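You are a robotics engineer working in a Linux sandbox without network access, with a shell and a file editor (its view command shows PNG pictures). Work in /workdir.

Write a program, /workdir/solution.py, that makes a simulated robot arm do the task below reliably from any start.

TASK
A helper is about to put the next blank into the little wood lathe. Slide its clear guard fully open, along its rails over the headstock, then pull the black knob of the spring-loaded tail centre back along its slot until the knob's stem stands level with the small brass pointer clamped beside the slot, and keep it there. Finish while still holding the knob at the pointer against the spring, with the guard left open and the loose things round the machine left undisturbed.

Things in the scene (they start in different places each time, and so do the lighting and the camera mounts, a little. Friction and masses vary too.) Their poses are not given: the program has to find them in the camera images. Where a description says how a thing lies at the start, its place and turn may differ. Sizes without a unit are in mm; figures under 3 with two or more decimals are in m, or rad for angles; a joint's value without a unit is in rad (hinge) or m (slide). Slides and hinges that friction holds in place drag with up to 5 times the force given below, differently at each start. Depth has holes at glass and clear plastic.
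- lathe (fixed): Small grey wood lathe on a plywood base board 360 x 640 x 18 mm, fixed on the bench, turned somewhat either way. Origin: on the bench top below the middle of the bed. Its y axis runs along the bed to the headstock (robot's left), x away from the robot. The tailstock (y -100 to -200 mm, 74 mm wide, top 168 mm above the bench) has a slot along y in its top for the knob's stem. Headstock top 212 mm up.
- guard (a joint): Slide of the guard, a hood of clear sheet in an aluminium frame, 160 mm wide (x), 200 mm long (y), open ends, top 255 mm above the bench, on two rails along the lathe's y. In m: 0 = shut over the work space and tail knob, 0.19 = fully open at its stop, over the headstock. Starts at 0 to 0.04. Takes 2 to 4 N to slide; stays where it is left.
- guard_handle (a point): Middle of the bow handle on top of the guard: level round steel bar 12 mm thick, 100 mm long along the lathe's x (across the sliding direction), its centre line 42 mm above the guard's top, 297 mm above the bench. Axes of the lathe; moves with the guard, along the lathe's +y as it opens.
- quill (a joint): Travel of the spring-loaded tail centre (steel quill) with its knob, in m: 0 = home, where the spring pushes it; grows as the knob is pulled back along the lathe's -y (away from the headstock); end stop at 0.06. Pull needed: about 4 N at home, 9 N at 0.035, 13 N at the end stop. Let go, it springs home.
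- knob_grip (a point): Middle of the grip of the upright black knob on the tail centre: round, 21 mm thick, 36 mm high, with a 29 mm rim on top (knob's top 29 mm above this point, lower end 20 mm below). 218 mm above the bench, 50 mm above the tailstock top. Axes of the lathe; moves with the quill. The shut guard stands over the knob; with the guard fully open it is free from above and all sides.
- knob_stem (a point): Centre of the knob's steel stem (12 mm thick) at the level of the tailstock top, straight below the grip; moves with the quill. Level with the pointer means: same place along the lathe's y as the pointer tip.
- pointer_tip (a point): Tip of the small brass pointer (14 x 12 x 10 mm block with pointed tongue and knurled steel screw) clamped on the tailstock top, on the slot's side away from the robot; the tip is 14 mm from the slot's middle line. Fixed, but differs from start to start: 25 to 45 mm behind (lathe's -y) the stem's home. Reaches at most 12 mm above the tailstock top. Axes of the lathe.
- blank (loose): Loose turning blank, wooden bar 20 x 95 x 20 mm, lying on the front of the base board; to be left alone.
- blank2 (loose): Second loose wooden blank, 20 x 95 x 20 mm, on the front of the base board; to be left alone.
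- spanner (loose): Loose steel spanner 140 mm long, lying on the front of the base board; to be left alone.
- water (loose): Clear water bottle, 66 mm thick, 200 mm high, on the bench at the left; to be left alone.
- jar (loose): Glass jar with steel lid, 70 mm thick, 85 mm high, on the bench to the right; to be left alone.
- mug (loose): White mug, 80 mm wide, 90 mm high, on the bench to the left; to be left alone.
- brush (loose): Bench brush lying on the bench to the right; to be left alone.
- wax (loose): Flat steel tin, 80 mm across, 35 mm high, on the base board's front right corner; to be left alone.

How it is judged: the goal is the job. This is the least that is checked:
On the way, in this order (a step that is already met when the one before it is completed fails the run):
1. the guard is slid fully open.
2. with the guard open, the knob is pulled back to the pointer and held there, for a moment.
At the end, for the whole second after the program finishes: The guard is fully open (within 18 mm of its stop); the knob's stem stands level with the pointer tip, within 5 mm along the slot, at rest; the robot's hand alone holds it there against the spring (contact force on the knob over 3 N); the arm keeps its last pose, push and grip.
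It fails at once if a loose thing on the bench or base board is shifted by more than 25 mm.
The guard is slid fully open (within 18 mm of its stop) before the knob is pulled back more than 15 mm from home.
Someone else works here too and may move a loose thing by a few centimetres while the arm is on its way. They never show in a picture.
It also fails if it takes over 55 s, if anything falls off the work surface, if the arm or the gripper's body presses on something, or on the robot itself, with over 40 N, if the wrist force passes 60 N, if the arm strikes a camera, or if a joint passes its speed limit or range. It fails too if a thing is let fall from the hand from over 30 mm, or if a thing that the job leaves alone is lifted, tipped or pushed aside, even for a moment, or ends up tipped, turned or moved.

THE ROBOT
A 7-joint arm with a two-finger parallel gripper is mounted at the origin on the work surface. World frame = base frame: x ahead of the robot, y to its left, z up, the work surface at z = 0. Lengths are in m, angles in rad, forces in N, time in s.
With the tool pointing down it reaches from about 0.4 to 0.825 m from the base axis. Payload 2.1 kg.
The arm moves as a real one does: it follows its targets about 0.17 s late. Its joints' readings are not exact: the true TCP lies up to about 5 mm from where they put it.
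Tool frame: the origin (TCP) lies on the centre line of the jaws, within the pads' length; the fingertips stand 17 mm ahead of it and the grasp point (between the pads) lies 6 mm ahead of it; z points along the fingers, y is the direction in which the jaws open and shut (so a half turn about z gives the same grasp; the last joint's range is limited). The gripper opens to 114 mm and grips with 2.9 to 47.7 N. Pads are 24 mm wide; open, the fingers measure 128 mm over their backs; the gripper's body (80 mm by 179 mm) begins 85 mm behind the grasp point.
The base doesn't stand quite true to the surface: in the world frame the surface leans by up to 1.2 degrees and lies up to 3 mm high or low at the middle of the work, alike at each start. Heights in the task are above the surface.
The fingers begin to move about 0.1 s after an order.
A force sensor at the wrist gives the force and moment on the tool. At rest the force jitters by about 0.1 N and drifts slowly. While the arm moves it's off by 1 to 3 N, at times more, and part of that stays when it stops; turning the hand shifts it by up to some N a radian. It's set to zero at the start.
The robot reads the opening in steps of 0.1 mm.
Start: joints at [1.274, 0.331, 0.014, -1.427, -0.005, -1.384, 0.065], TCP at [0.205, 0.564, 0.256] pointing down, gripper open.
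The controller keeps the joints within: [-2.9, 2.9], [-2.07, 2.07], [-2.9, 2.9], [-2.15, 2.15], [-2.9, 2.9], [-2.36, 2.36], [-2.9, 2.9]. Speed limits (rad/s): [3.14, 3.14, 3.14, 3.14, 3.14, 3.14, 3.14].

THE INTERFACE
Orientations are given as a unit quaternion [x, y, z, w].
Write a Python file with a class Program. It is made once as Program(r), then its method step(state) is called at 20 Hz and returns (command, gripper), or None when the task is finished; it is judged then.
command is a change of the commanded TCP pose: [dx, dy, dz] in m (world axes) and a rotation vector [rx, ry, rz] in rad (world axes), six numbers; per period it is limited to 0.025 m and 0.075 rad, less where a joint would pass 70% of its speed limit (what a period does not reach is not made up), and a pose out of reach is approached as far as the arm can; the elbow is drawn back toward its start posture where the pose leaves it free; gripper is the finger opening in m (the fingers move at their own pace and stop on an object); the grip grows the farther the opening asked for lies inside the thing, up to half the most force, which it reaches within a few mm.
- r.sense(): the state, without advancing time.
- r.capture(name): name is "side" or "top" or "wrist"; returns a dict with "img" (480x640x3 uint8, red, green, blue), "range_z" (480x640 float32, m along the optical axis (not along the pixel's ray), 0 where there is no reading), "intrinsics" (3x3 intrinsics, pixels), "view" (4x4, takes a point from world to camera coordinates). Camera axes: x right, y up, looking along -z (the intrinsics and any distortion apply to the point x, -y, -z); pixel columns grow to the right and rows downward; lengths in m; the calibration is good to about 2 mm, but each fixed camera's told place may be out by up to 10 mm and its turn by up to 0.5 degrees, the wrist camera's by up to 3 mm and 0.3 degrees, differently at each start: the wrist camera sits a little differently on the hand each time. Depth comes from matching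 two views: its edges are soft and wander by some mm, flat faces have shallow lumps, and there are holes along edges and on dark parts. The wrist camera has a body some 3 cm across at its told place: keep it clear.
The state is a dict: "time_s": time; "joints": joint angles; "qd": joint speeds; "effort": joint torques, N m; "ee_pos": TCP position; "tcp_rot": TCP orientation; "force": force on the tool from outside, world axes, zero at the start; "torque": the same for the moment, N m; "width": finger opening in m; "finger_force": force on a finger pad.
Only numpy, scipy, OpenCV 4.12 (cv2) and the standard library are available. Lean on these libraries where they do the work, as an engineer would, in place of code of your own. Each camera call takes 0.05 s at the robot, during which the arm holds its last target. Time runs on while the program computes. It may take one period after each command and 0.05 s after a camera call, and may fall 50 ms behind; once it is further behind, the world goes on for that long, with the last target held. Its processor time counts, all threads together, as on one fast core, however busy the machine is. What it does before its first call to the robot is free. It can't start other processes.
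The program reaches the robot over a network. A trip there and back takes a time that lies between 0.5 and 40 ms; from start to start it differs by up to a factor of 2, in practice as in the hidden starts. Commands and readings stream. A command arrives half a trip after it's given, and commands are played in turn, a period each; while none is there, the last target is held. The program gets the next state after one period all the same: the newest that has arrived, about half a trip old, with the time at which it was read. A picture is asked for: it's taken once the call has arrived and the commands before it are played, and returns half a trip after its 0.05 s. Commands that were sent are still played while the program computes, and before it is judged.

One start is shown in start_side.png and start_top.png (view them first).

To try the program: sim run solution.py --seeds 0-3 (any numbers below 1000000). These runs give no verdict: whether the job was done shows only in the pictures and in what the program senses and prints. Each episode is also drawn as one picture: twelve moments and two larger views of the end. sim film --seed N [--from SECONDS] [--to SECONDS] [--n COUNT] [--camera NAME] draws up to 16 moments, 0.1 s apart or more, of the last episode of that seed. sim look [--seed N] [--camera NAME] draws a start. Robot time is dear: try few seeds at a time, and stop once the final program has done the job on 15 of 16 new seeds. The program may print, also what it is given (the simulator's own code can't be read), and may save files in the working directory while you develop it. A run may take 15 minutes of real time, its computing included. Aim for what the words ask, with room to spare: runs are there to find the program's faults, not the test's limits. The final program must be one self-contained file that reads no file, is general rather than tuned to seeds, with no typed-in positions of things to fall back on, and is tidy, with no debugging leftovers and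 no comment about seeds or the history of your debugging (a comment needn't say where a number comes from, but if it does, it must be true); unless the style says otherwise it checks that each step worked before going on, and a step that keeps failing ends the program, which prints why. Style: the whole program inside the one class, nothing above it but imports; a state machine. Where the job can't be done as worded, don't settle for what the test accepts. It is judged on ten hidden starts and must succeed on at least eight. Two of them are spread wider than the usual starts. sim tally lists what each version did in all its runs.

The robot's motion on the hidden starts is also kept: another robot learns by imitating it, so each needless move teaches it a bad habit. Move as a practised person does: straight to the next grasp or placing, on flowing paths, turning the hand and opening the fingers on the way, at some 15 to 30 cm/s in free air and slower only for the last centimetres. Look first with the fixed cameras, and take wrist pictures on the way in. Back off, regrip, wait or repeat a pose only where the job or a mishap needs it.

View /workdir/start_side.png

View /workdir/start_top.png

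```bash
cd /workdir; ls -la; sim --help; sim run --help; sim look --help; sim film --help; nproc; python3 -c "import matplotlib; print(matplotlib.__version__)"
```

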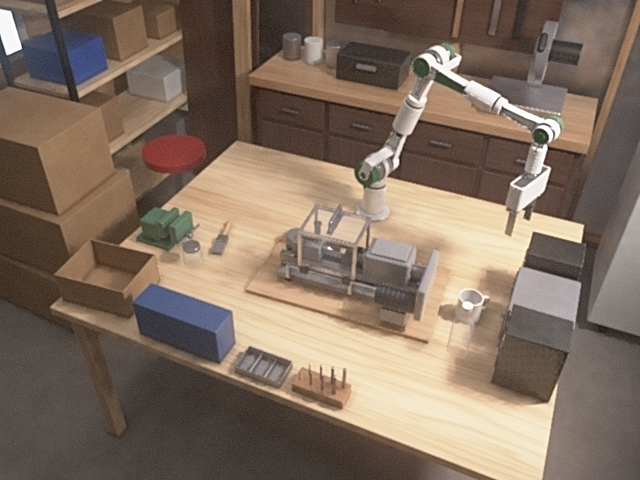

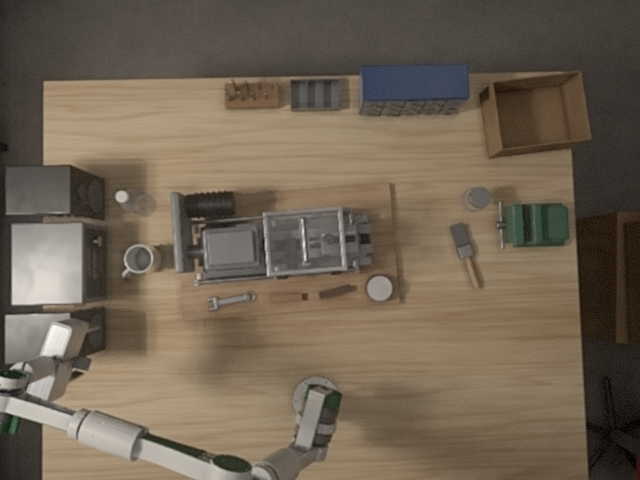

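```text
total 884
drwxr-xr-x  3 agent agent   4096 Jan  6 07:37 .
drwxr-xr-x 23 root  root    4096 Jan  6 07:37 ..
drwxr-xr-x  2 agent agent   4096 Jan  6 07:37 pics
-rw-r--r--  1 agent agent 486179 Jan  1  1970 start_side.png
-rw-r--r--  1 agent agent 402306 Jan  1  1970 start_top.png
usage: sim [-h] {run,look,film,tally} ...

positional arguments:
  {run,look,film,tally}

options:
  -h, --help            show this help message and exit
usage: sim run [-h] [--seeds SEEDS] [--film] program

positional arguments:
  program

options:
  -h, --help     show this help message and exit
  --seeds SEEDS
  --film
usage: sim look [-h] [--seed SEED] [--camera CAMERA]

options:
  -h, --help       show this help message and exit
  --seed SEED
  --camera CAMERA
usage: sim film [-h] [--seed SEED] [--from START] [--to STOP] [--n N]
                [--camera CAMERA]

options:
  -h, --help       show this help message and exit
  --seed SEED
  --from START
  --to STOP
  --n N
  --camera CAMERA
4
Traceback (most recent call last):
  File "<string>", line 1, in <module>
    import matplotlib; print(matplotlib.__version__)
    ^^^^^^^^^^^^^^^^^
ModuleNotFoundError: No module named 'matplotlib'
```

```bash
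cd /workdir; mkdir -p dev; cat > dev/cap.py <<'E'
import numpy as np, pickle, time, os
class Program:
    def __init__(s,r):
        s.r=r
    def step(s,st):
        d={n:s.r.capture(n) for n in ("top","side","wrist")}
        d['st']=st
        k=len([f for f in os.listdir('/workdir/dev') if f.startswith('cap_')])
        pickle.dump(d,open(f'/workdir/dev/cap_{os.getpid()}_{int(time.time()*1000)%10**8}.pkl','wb'))
        np.set_printoptions(precision=4,suppress=True)
        print(st)
        for n in ("top","side","wrist"):
            print(n,d[n]['intrinsics'],np.linalg.inv(d[n]['view']),d[n].keys())
        return None
E
sim run dev/cap.py --seeds 0-3; ls dev pics; python3 -c "import scipy,cv2,numpy;print(scipy.__version__,cv2.__version__,numpy.__version__)"
```

```text
seed 0: ran (1.45 s)
  peaks (forces smoothed over 0.04 s; joint_speed as a share of its limit): {'wrist_N': 0.24, 'joint_speed': 0.01}
  printed:
    {'time_s': 0.0, 'joints': array([ 1.2757,  0.3347,  0.0173, -1.4315,  0.    , -1.3848,  0.0666]), 'qd': array([-0.0066,  0.0047, -0.0046, -0.004 , -0.0095, -0.0013, -0.0002]), 'effort': array([ -0.1979, -18.743 ,  -0.961 ,  10.0844,  -0.4562,   0.0063,
             0.0672]), 'ee_pos': array([0.2   , 0.5638, 0.2509]), 'tcp_rot': array([ 0.8181,  0.5751, -0.0054,  0.0007]), 'force': array([0., 0., 0.]), 'torque': array([-0.0017, -0.0011, -0.0026]), 'finger_force': 0.0, 'width': 0.113526}
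    top [[535.7675   0.     329.9391]
     [  0.     535.7675 236.7901]
     [  0.       0.       1.    ]] [[ 0.0083  0.999  -0.0436  0.4186]
     [-0.9999  0.0088  0.0103 -0.0184]
     [ 0.0106  0.0435  0.999   1.5933]
     [ 0.      0.      0.      1.    ]] dict_keys(['img', 'range_z', 'intrinsics', 'view'])
    side [[603.6832   0.     315.3293]
     [  0.     603.6832 236.2536]
     [  0.       0.       1.    ]] [[-0.3942 -0.5683  0.7222  1.9465]
     [ 0.919  -0.237   0.3152  0.6052]
     [-0.008   0.788   0.6157  1.4423]
     [ 0.      0.      0.      1.    ]] dict_keys(['img', 'range_z', 'intrinsics', 'view'])
    wrist [[339.2451   0.     316.9596]
     [  0.     339.2451 233.1744]
     [  0.       0.       1.    ]] [[ 0.9412  0.3249  0.093   0.2156]
     [-0.3379  0.9082  0.2471  0.64  ]
     [-0.0042 -0.264   0.9645  0.4125]
     [ 0.      0.      0.      1.    ]] dict_keys(['img', 'range_z', 'intrinsics', 'view'])
seed 1: ran (1.46 s)
  peaks (forces smoothed over 0.04 s; joint_speed as a share of its limit): {'wrist_N': 0.24, 'joint_speed': 0.01}
  printed:
    {'time_s': 0.0, 'joints': array([ 1.2757,  0.3347,  0.0173, -1.4315,  0.    , -1.3848,  0.0666]), 'qd': array([-0.0065,  0.0049, -0.0032, -0.0033, -0.0095, -0.0019, -0.    ]), 'effort': array([ -0.1901, -18.6846,  -0.933 ,  10.1539,  -0.4043,   0.0287,
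             0.0663]), 'ee_pos': array([0.2   , 0.5638, 0.2509]), 'tcp_rot': array([ 0.8181,  0.5751, -0.0054,  0.0007]), 'force': array([0., 0., 0.]), 'torque': array([ 0.0026, -0.0058,  0.0017]), 'finger_force': 0.0, 'width': 0.113526}
    top [[535.7675   0.     329.9391]
     [  0.     535.7675 236.7901]
     [  0.       0.       1.    ]] [[ 0.0147  0.9988 -0.0463  0.4127]
     [-0.9995  0.016   0.0279  0.0036]
     [ 0.0286  0.0459  0.9985  1.5718]
     [ 0.      0.      0.      1.    ]] dict_keys(['img', 'range_z', 'intrinsics', 'view'])
    side [[603.6832   0.     315.3293]
     [  0.     603.6832 236.2536]
     [  0.       0.       1.    ]] [[-0.3818 -0.5623  0.7335  1.9631]
     [ 0.9242 -0.2238  0.3095  0.6022]
     [-0.0099  0.796   0.6052  1.4384]
     [ 0.      0.      0.      1.    ]] dict_keys(['img', 'range_z', 'intrinsics', 'view'])
    wrist [[339.2451   0.     316.9596]
     [  0.     339.2451 233.1744]
     [  0.       0.       1.    ]] [[ 0.9412  0.3249  0.093   0.2156]
     [-0.3379  0.9082  0.2471  0.64  ]
     [-0.0042 -0.264   0.9645  0.4125]
     [ 0.      0.      0.      1.    ]] dict_keys(['img', 'range_z', 'intrinsics', 'view'])
seed 2: ran (1.46 s)
  peaks (forces smoothed over 0.04 s; joint_speed as a share of its limit): {'wrist_N': 0.24, 'joint_speed': 0.01}
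  printed:
    {'time_s': 0.0, 'joints': array([ 1.2757,  0.3347,  0.0173, -1.4315,  0.    , -1.3848,  0.0666]), 'qd': array([-0.0054,  0.0052, -0.0035, -0.0045, -0.0095, -0.0022, -0.0002]), 'effort': array([ -0.1989, -18.7382,  -1.0202,  10.0838,  -0.4403,   0.0103,
             0.0041]), 'ee_pos': array([0.2   , 0.5638, 0.2509]), 'tcp_rot': array([ 0.8181,  0.5751, -0.0054,  0.0007]), 'force': array([0., 0., 0.]), 'torque': array([ 0.0006,  0.0034, -0.0018]), 'finger_force': 0.0, 'width': 0.113526}
    top [[535.7675   0.     329.9391]
     [  0.     535.7675 236.7901]
     [  0.       0.       1.    ]] [[ 0.0015  0.9991 -0.042   0.4141]
     [-0.9999  0.0009 -0.0147 -0.0269]
     [-0.0146  0.042   0.999   1.5779]
     [ 0.      0.      0.      1.    ]] dict_keys(['img', 'range_z', 'intrinsics', 'view'])
    side [[603.6832   0.     315.3293]
     [  0.     603.6832 236.2536]
     [  0.       0.       1.    ]] [[-0.4018 -0.5631  0.7221  1.9493]
     [ 0.9156 -0.2568  0.3093  0.6157]
     [ 0.0113  0.7855  0.6188  1.4473]
     [ 0.      0.      0.      1.    ]] dict_keys(['img', 'range_z', 'intrinsics', 'view'])
    wrist [[339.2451   0.     316.9596]
     [  0.     339.2451 233.1744]
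     [  0.       0.       1.    ]] [[ 0.9412  0.3249  0.093   0.2156]
     [-0.3379  0.9082  0.2471  0.64  ]
     [-0.0042 -0.264   0.9645  0.4125]
     [ 0.      0.      0.      1.    ]] dict_keys(['img', 'range_z', 'intrinsics', 'view'])
seed 3: ran (1.46 s)
  peaks (forces smoothed over 0.04 s; joint_speed as a share of its limit): {'wrist_N': 0.24, 'joint_speed': 0.01}
  printed:
    {'time_s': 0.0, 'joints': array([ 1.2757,  0.3347,  0.0173, -1.4315,  0.    , -1.3848,  0.0666]), 'qd': array([-0.0058,  0.0054, -0.0041, -0.0043, -0.0099, -0.0029, -0.0003]), 'effort': array([ -0.1397, -18.7133,  -0.9897,  10.0305,  -0.4418,   0.0442,
             0.0785]), 'ee_pos': array([0.2   , 0.5638, 0.2509]), 'tcp_rot': array([ 0.8181,  0.5751, -0.0054,  0.0007]), 'force': array([0., 0., 0.]), 'torque': array([-0.0017, -0.0024, -0.0036]), 'finger_force': 0.0, 'width': 0.113526}
    top [[535.7675   0.     329.9391]
     [  0.     535.7675 236.7901]
     [  0.       0.       1.    ]] [[ 0.0152  0.9998 -0.0109  0.4429]
     [-0.9998  0.0153  0.0098 -0.0298]
     [ 0.01    0.0108  0.9999  1.6096]
     [ 0.      0.      0.      1.    ]] dict_keys(['img', 'range_z', 'intrinsics', 'view'])
    side [[603.6832   0.     315.3293]
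     [  0.     603.6832 236.2536]
     [  0.       0.       1.    ]] [[-0.3845 -0.5686  0.7272  1.9638]
     [ 0.9231 -0.2336  0.3054  0.6195]
     [-0.0038  0.7887  0.6147  1.4366]
     [ 0.      0.      0.      1.    ]] dict_keys(['img', 'range_z', 'intrinsics', 'view'])
    wrist [[339.2451   0.     316.9596]
     [  0.     339.2451 233.1744]
     [  0.       0.       1.    ]] [[ 0.9412  0.3248  0.093   0.2156]
     [-0.3379  0.9082  0.2471  0.64  ]
     [-0.0042 -0.264   0.9645  0.4124]
     [ 0.      0.      0.      1.    ]] dict_keys(['img', 'range_z', 'intrinsics', 'view'])
4 run
dev:
cap.py
cap_861_21089310.pkl
cap_863_21089352.pkl
cap_865_21089354.pkl
cap_866_21089324.pkl

pics:
1.16.1 4.12.0 2.3.5
```

```bash
cd /workdir; cat > dev/u.py <<'E'
import numpy as np, pickle, glob, cv2
from scipy.spatial.transform import Rotation as Rot
np.set_printoptions(precision=4,suppress=True,linewidth=160)
def cloud(c):
    z=c['range_z'];K=c['intrinsics'];v,u=np.indices(z.shape)
    P=np.stack([(u-K[0,2])/K[0,0]*z,-(v-K[1,2])/K[1,1]*z,-z],-1)
    T=np.linalg.inv(c['view']);return P@T[:3,:3].T+T[:3,3], z>0
def hm(c,lo=0,hi=.32):
    P,ok=cloud(c);h=np.clip((P[...,2]-lo)/(hi-lo),0,1)
    im=cv2.applyColorMap((h*255).astype(np.uint8),cv2.COLORMAP_TURBO);im[~ok]=0;return im
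E
cat > dev/v.py <<'E'
from u import *
rows=[]
for f in sorted(glob.glob('cap_*.pkl')):
    d=pickle.load(open(f,'rb'));c=d['top']
    a=np.hstack([c['img'][150:350,140:440,::-1],hm(c)[150:350,140:440]])
    rows.append(cv2.resize(a,None,fx=2.5,fy=2.5,interpolation=cv2.INTER_CUBIC))
cv2.imwrite('a.png',np.vstack(rows[:2]));cv2.imwrite('b.png',np.vstack(rows[2:]))
cv2.imwrite('c.png',np.vstack([np.hstack([d[n]['img'][...,::-1],hm(d[n])]) for n in('side','wrist')]))
st=d['st'];R=Rot.from_quat(st['tcp_rot']).as_matrix();T=np.linalg.inv(d['wrist']['view'])
print(R,R.T@T[:3,:3],R.T@(T[:3,3]-st['ee_pos']))
E
cd dev; python3 v.py
```

View /workdir/dev/a.png

View /workdir/dev/b.png

View /workdir/dev/c.png

```text
[[ 0.3385  0.9409 -0.0081]
 [ 0.9409 -0.3385 -0.0074]
 [-0.0097 -0.0051 -0.9999]] [[ 0.0007  0.967   0.2546]
 [ 1.     -0.0005 -0.001 ]
 [-0.0009  0.2546 -0.967 ]] [ 0.0754 -0.012  -0.1622]
```

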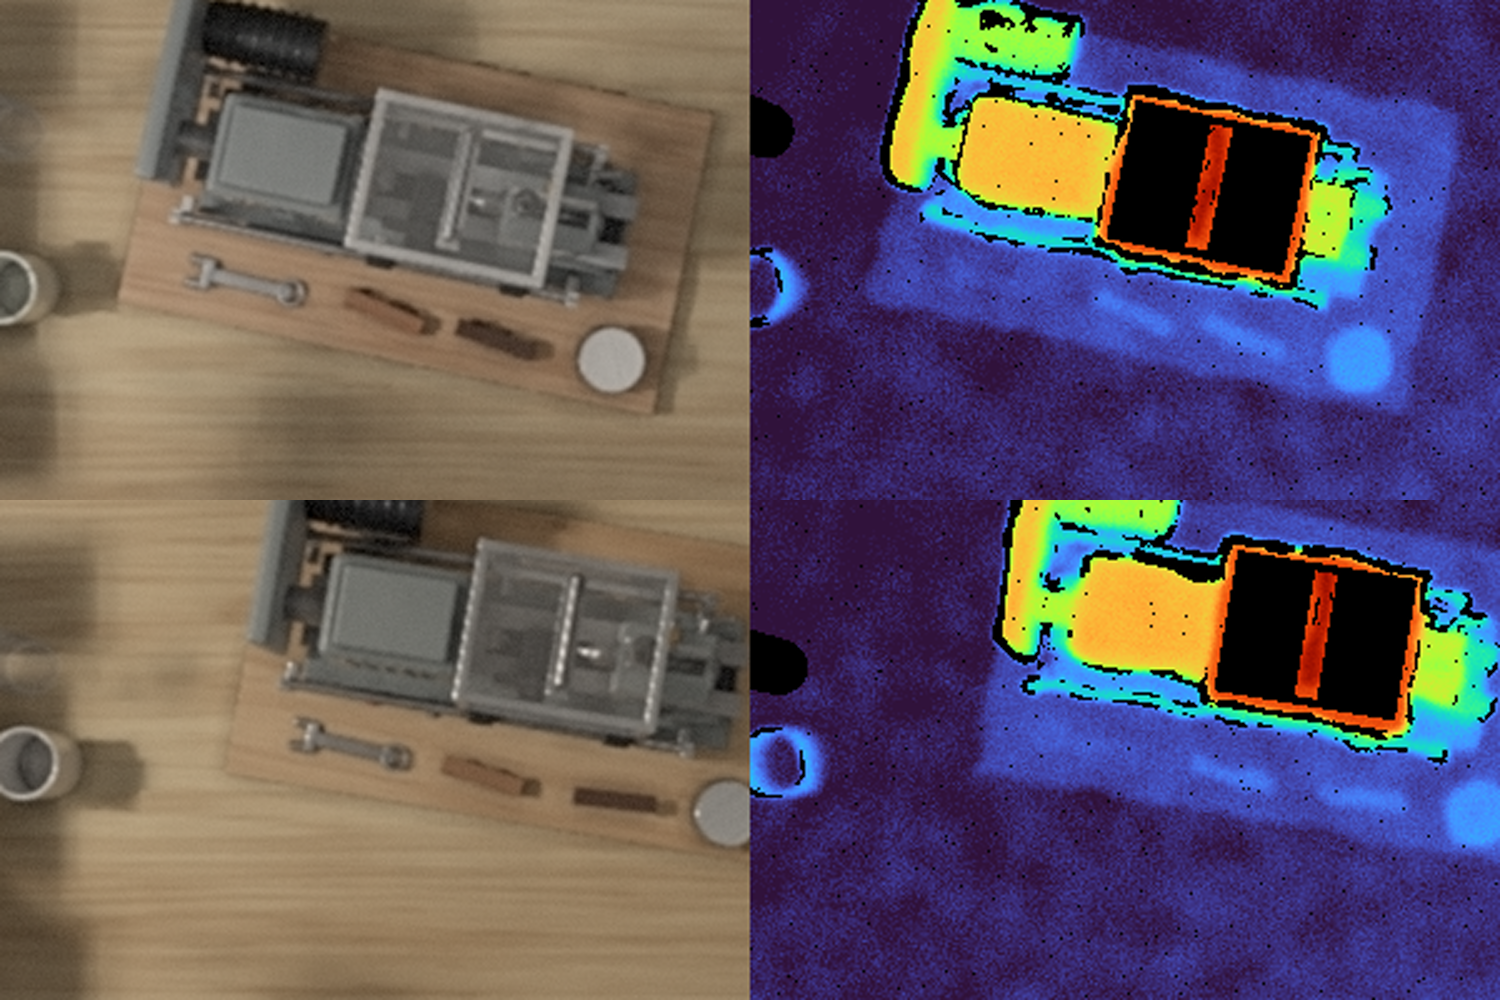

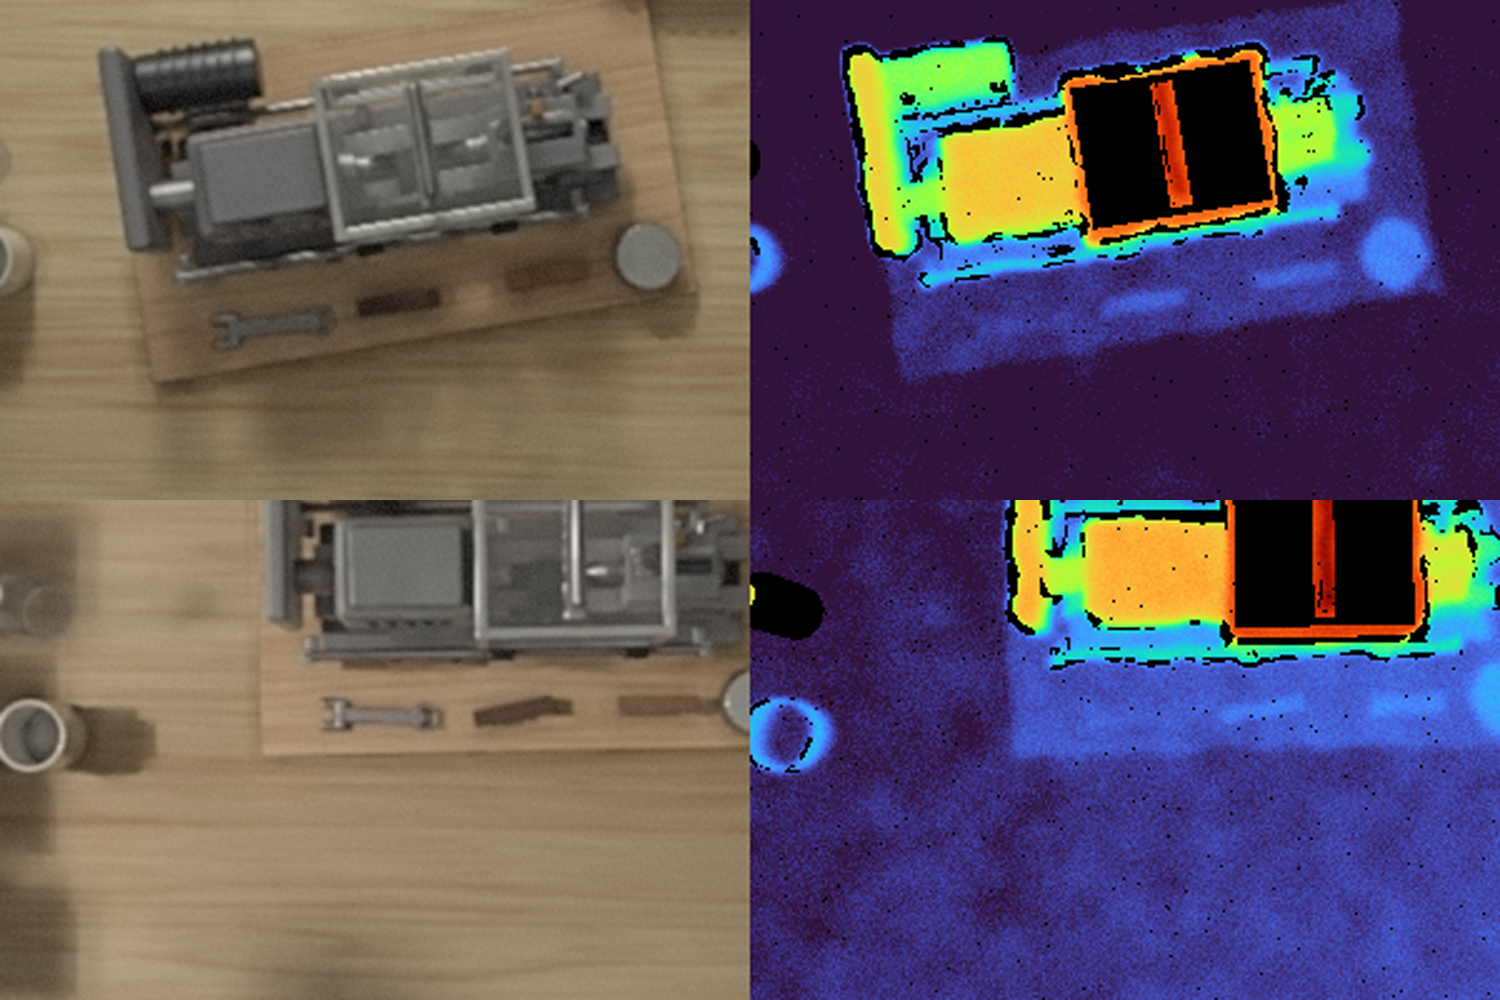

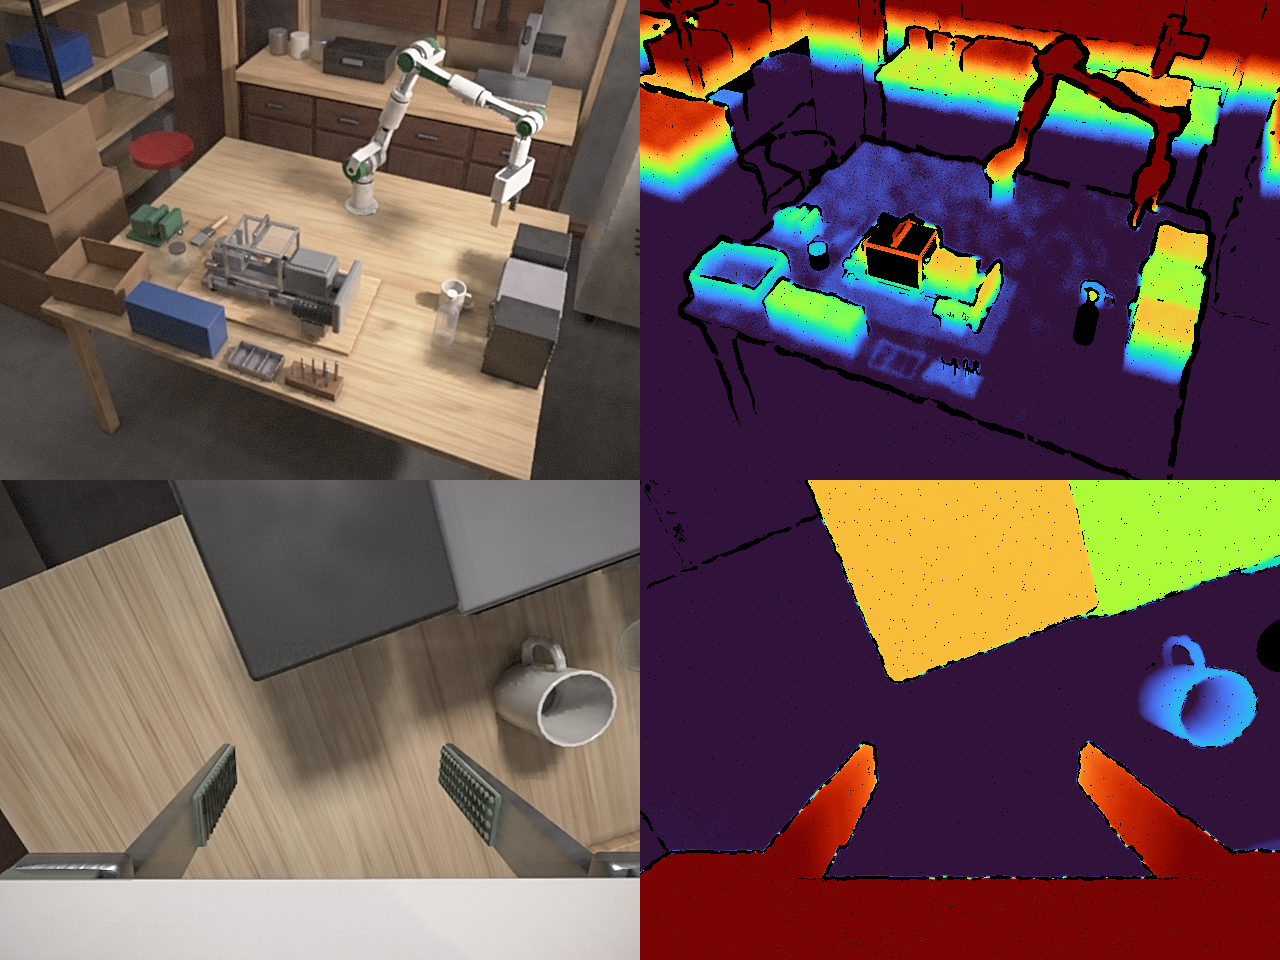

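```bash
cd /workdir/dev; cat > g.py <<'E'
from u import *
from scipy import ndimage as ni
def plane(P):
    A=np.c_[P[:,:2],np.ones(len(P))];c=np.zeros(3)
    for t in(.03,.012,.007,.005,.005):
        m=abs(P[:,2]-A@c)<t;c=np.linalg.lstsq(A[m],P[m,2],rcond=None)[0]
    return c
ims=[]
for f in sorted(glob.glob('cap_*.pkl')):
    d=pickle.load(open(f,'rb'));c=d['top'];P,ok=cloud(c)
    pl=plane(P[ok][::7]);h=P[...,2]-P[...,:2]@pl[:2]-pl[2]
    m=ok&(h>.238)&(h<.32)
    lab,n=ni.label(ni.binary_dilation(m,iterations=2))
    for i in range(1,n+1):
        q=P[m&(lab==i)]
        if len(q)<100: continue
        r=cv2.minAreaRect(q[:,:2].astype(np.float32))
        if .14<min(r[1])<.19: break
    a=np.radians((r[2]+45)%90-45)
    Ps,oks=cloud(d['side']);oks&=(Ps[...,0]>0)&(Ps[...,0]<.9)&(abs(Ps[...,1])<.6)
    print(pl,plane(Ps[oks][::7]),r,np.degrees(a))
    R=np.array([[np.cos(a),-np.sin(a)],[np.sin(a),np.cos(a)]]);L=(P[...,:2]-r[0])@R
    im=np.zeros((450,800,3),np.uint8);col=cv2.applyColorMap((np.clip(h/.32,0,1)*255).astype(np.uint8),cv2.COLORMAP_TURBO)
    sel=ok&(abs(L[...,0])<.22)&(abs(L[...,1]-.05)<.39)
    for l,cc,hh in sorted(zip(L[sel],col[sel],h[sel]),key=lambda t:t[2]):
        cv2.circle(im,(int(450-l[1]*1000),int(225-l[0]*1000)),2,cc.tolist(),-1)
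    for k in range(-300,450,50): cv2.line(im,(450-k,0),(450-k,10 if k else 450),(255,255,255))
    ims.append(im)
    t=sel&(abs(L[...,0])<.03)&(L[...,1]<-.1)&(abs(h-.168)<.015);hd=sel&(abs(L[...,0])<.03)&(L[...,1]>.1)&(L[...,1]<.27)&(abs(h-.212)<.015)
    print('tail end',np.percentile(L[t][:,1],[0,2]),np.median(h[t]),'head end',np.percentile(L[hd][:,1],[99,100]),np.median(h[hd]))
cv2.imwrite('a.png',np.vstack([np.hstack(ims[:2]),np.hstack(ims[2:])]))
E
python3 g.py
```

View /workdir/dev/a.png

```text
[-0.014  -0.0123  0.0133] [-0.0197 -0.0087  0.0115] ((0.5072972774505615, -0.01539476215839386), (0.19762022793293, 0.15644396841526031), 78.32323455810547) -11.676765441894531
tail end [-0.1502 -0.148 ] 0.16612627081015896 head end [0.2569 0.2601] 0.2087842896162461
[-0.0099 -0.01    0.0122] [-0.0037 -0.0113 -0.0126] ((0.5512774586677551, -0.09564042091369629), (0.19779029488563538, 0.1608218401670456), 80.18116760253906) -9.81883239746094
tail end [-0.1606 -0.1576] 0.16287408199855763 head end [0.2407 0.2447] 0.21072072685327684
[-0.012  -0.0051  0.0014] [-0.0147 -0.0127  0.0188] ((0.5470230579376221, 0.021152131259441376), (0.1619044691324234, 0.20115497708320618), 10.527348518371582) 10.527348518371582
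tail end [-0.173  -0.1688] 0.16787731302124367 head end [0.2324 0.2352] 0.21218197574387543
[-0.0132 -0.0189  0.0194] [-0.0069 -0.0233  0.0075] ((0.6206963062286377, -0.14217399060726166), (0.15954414010047913, 0.19778257608413696), 0.9221519827842712) 0.9221519827842712
tail end [-0.1632 -0.159 ] 0.16680876508069933 head end [0.2396 0.2423] 0.20940499640755422
```

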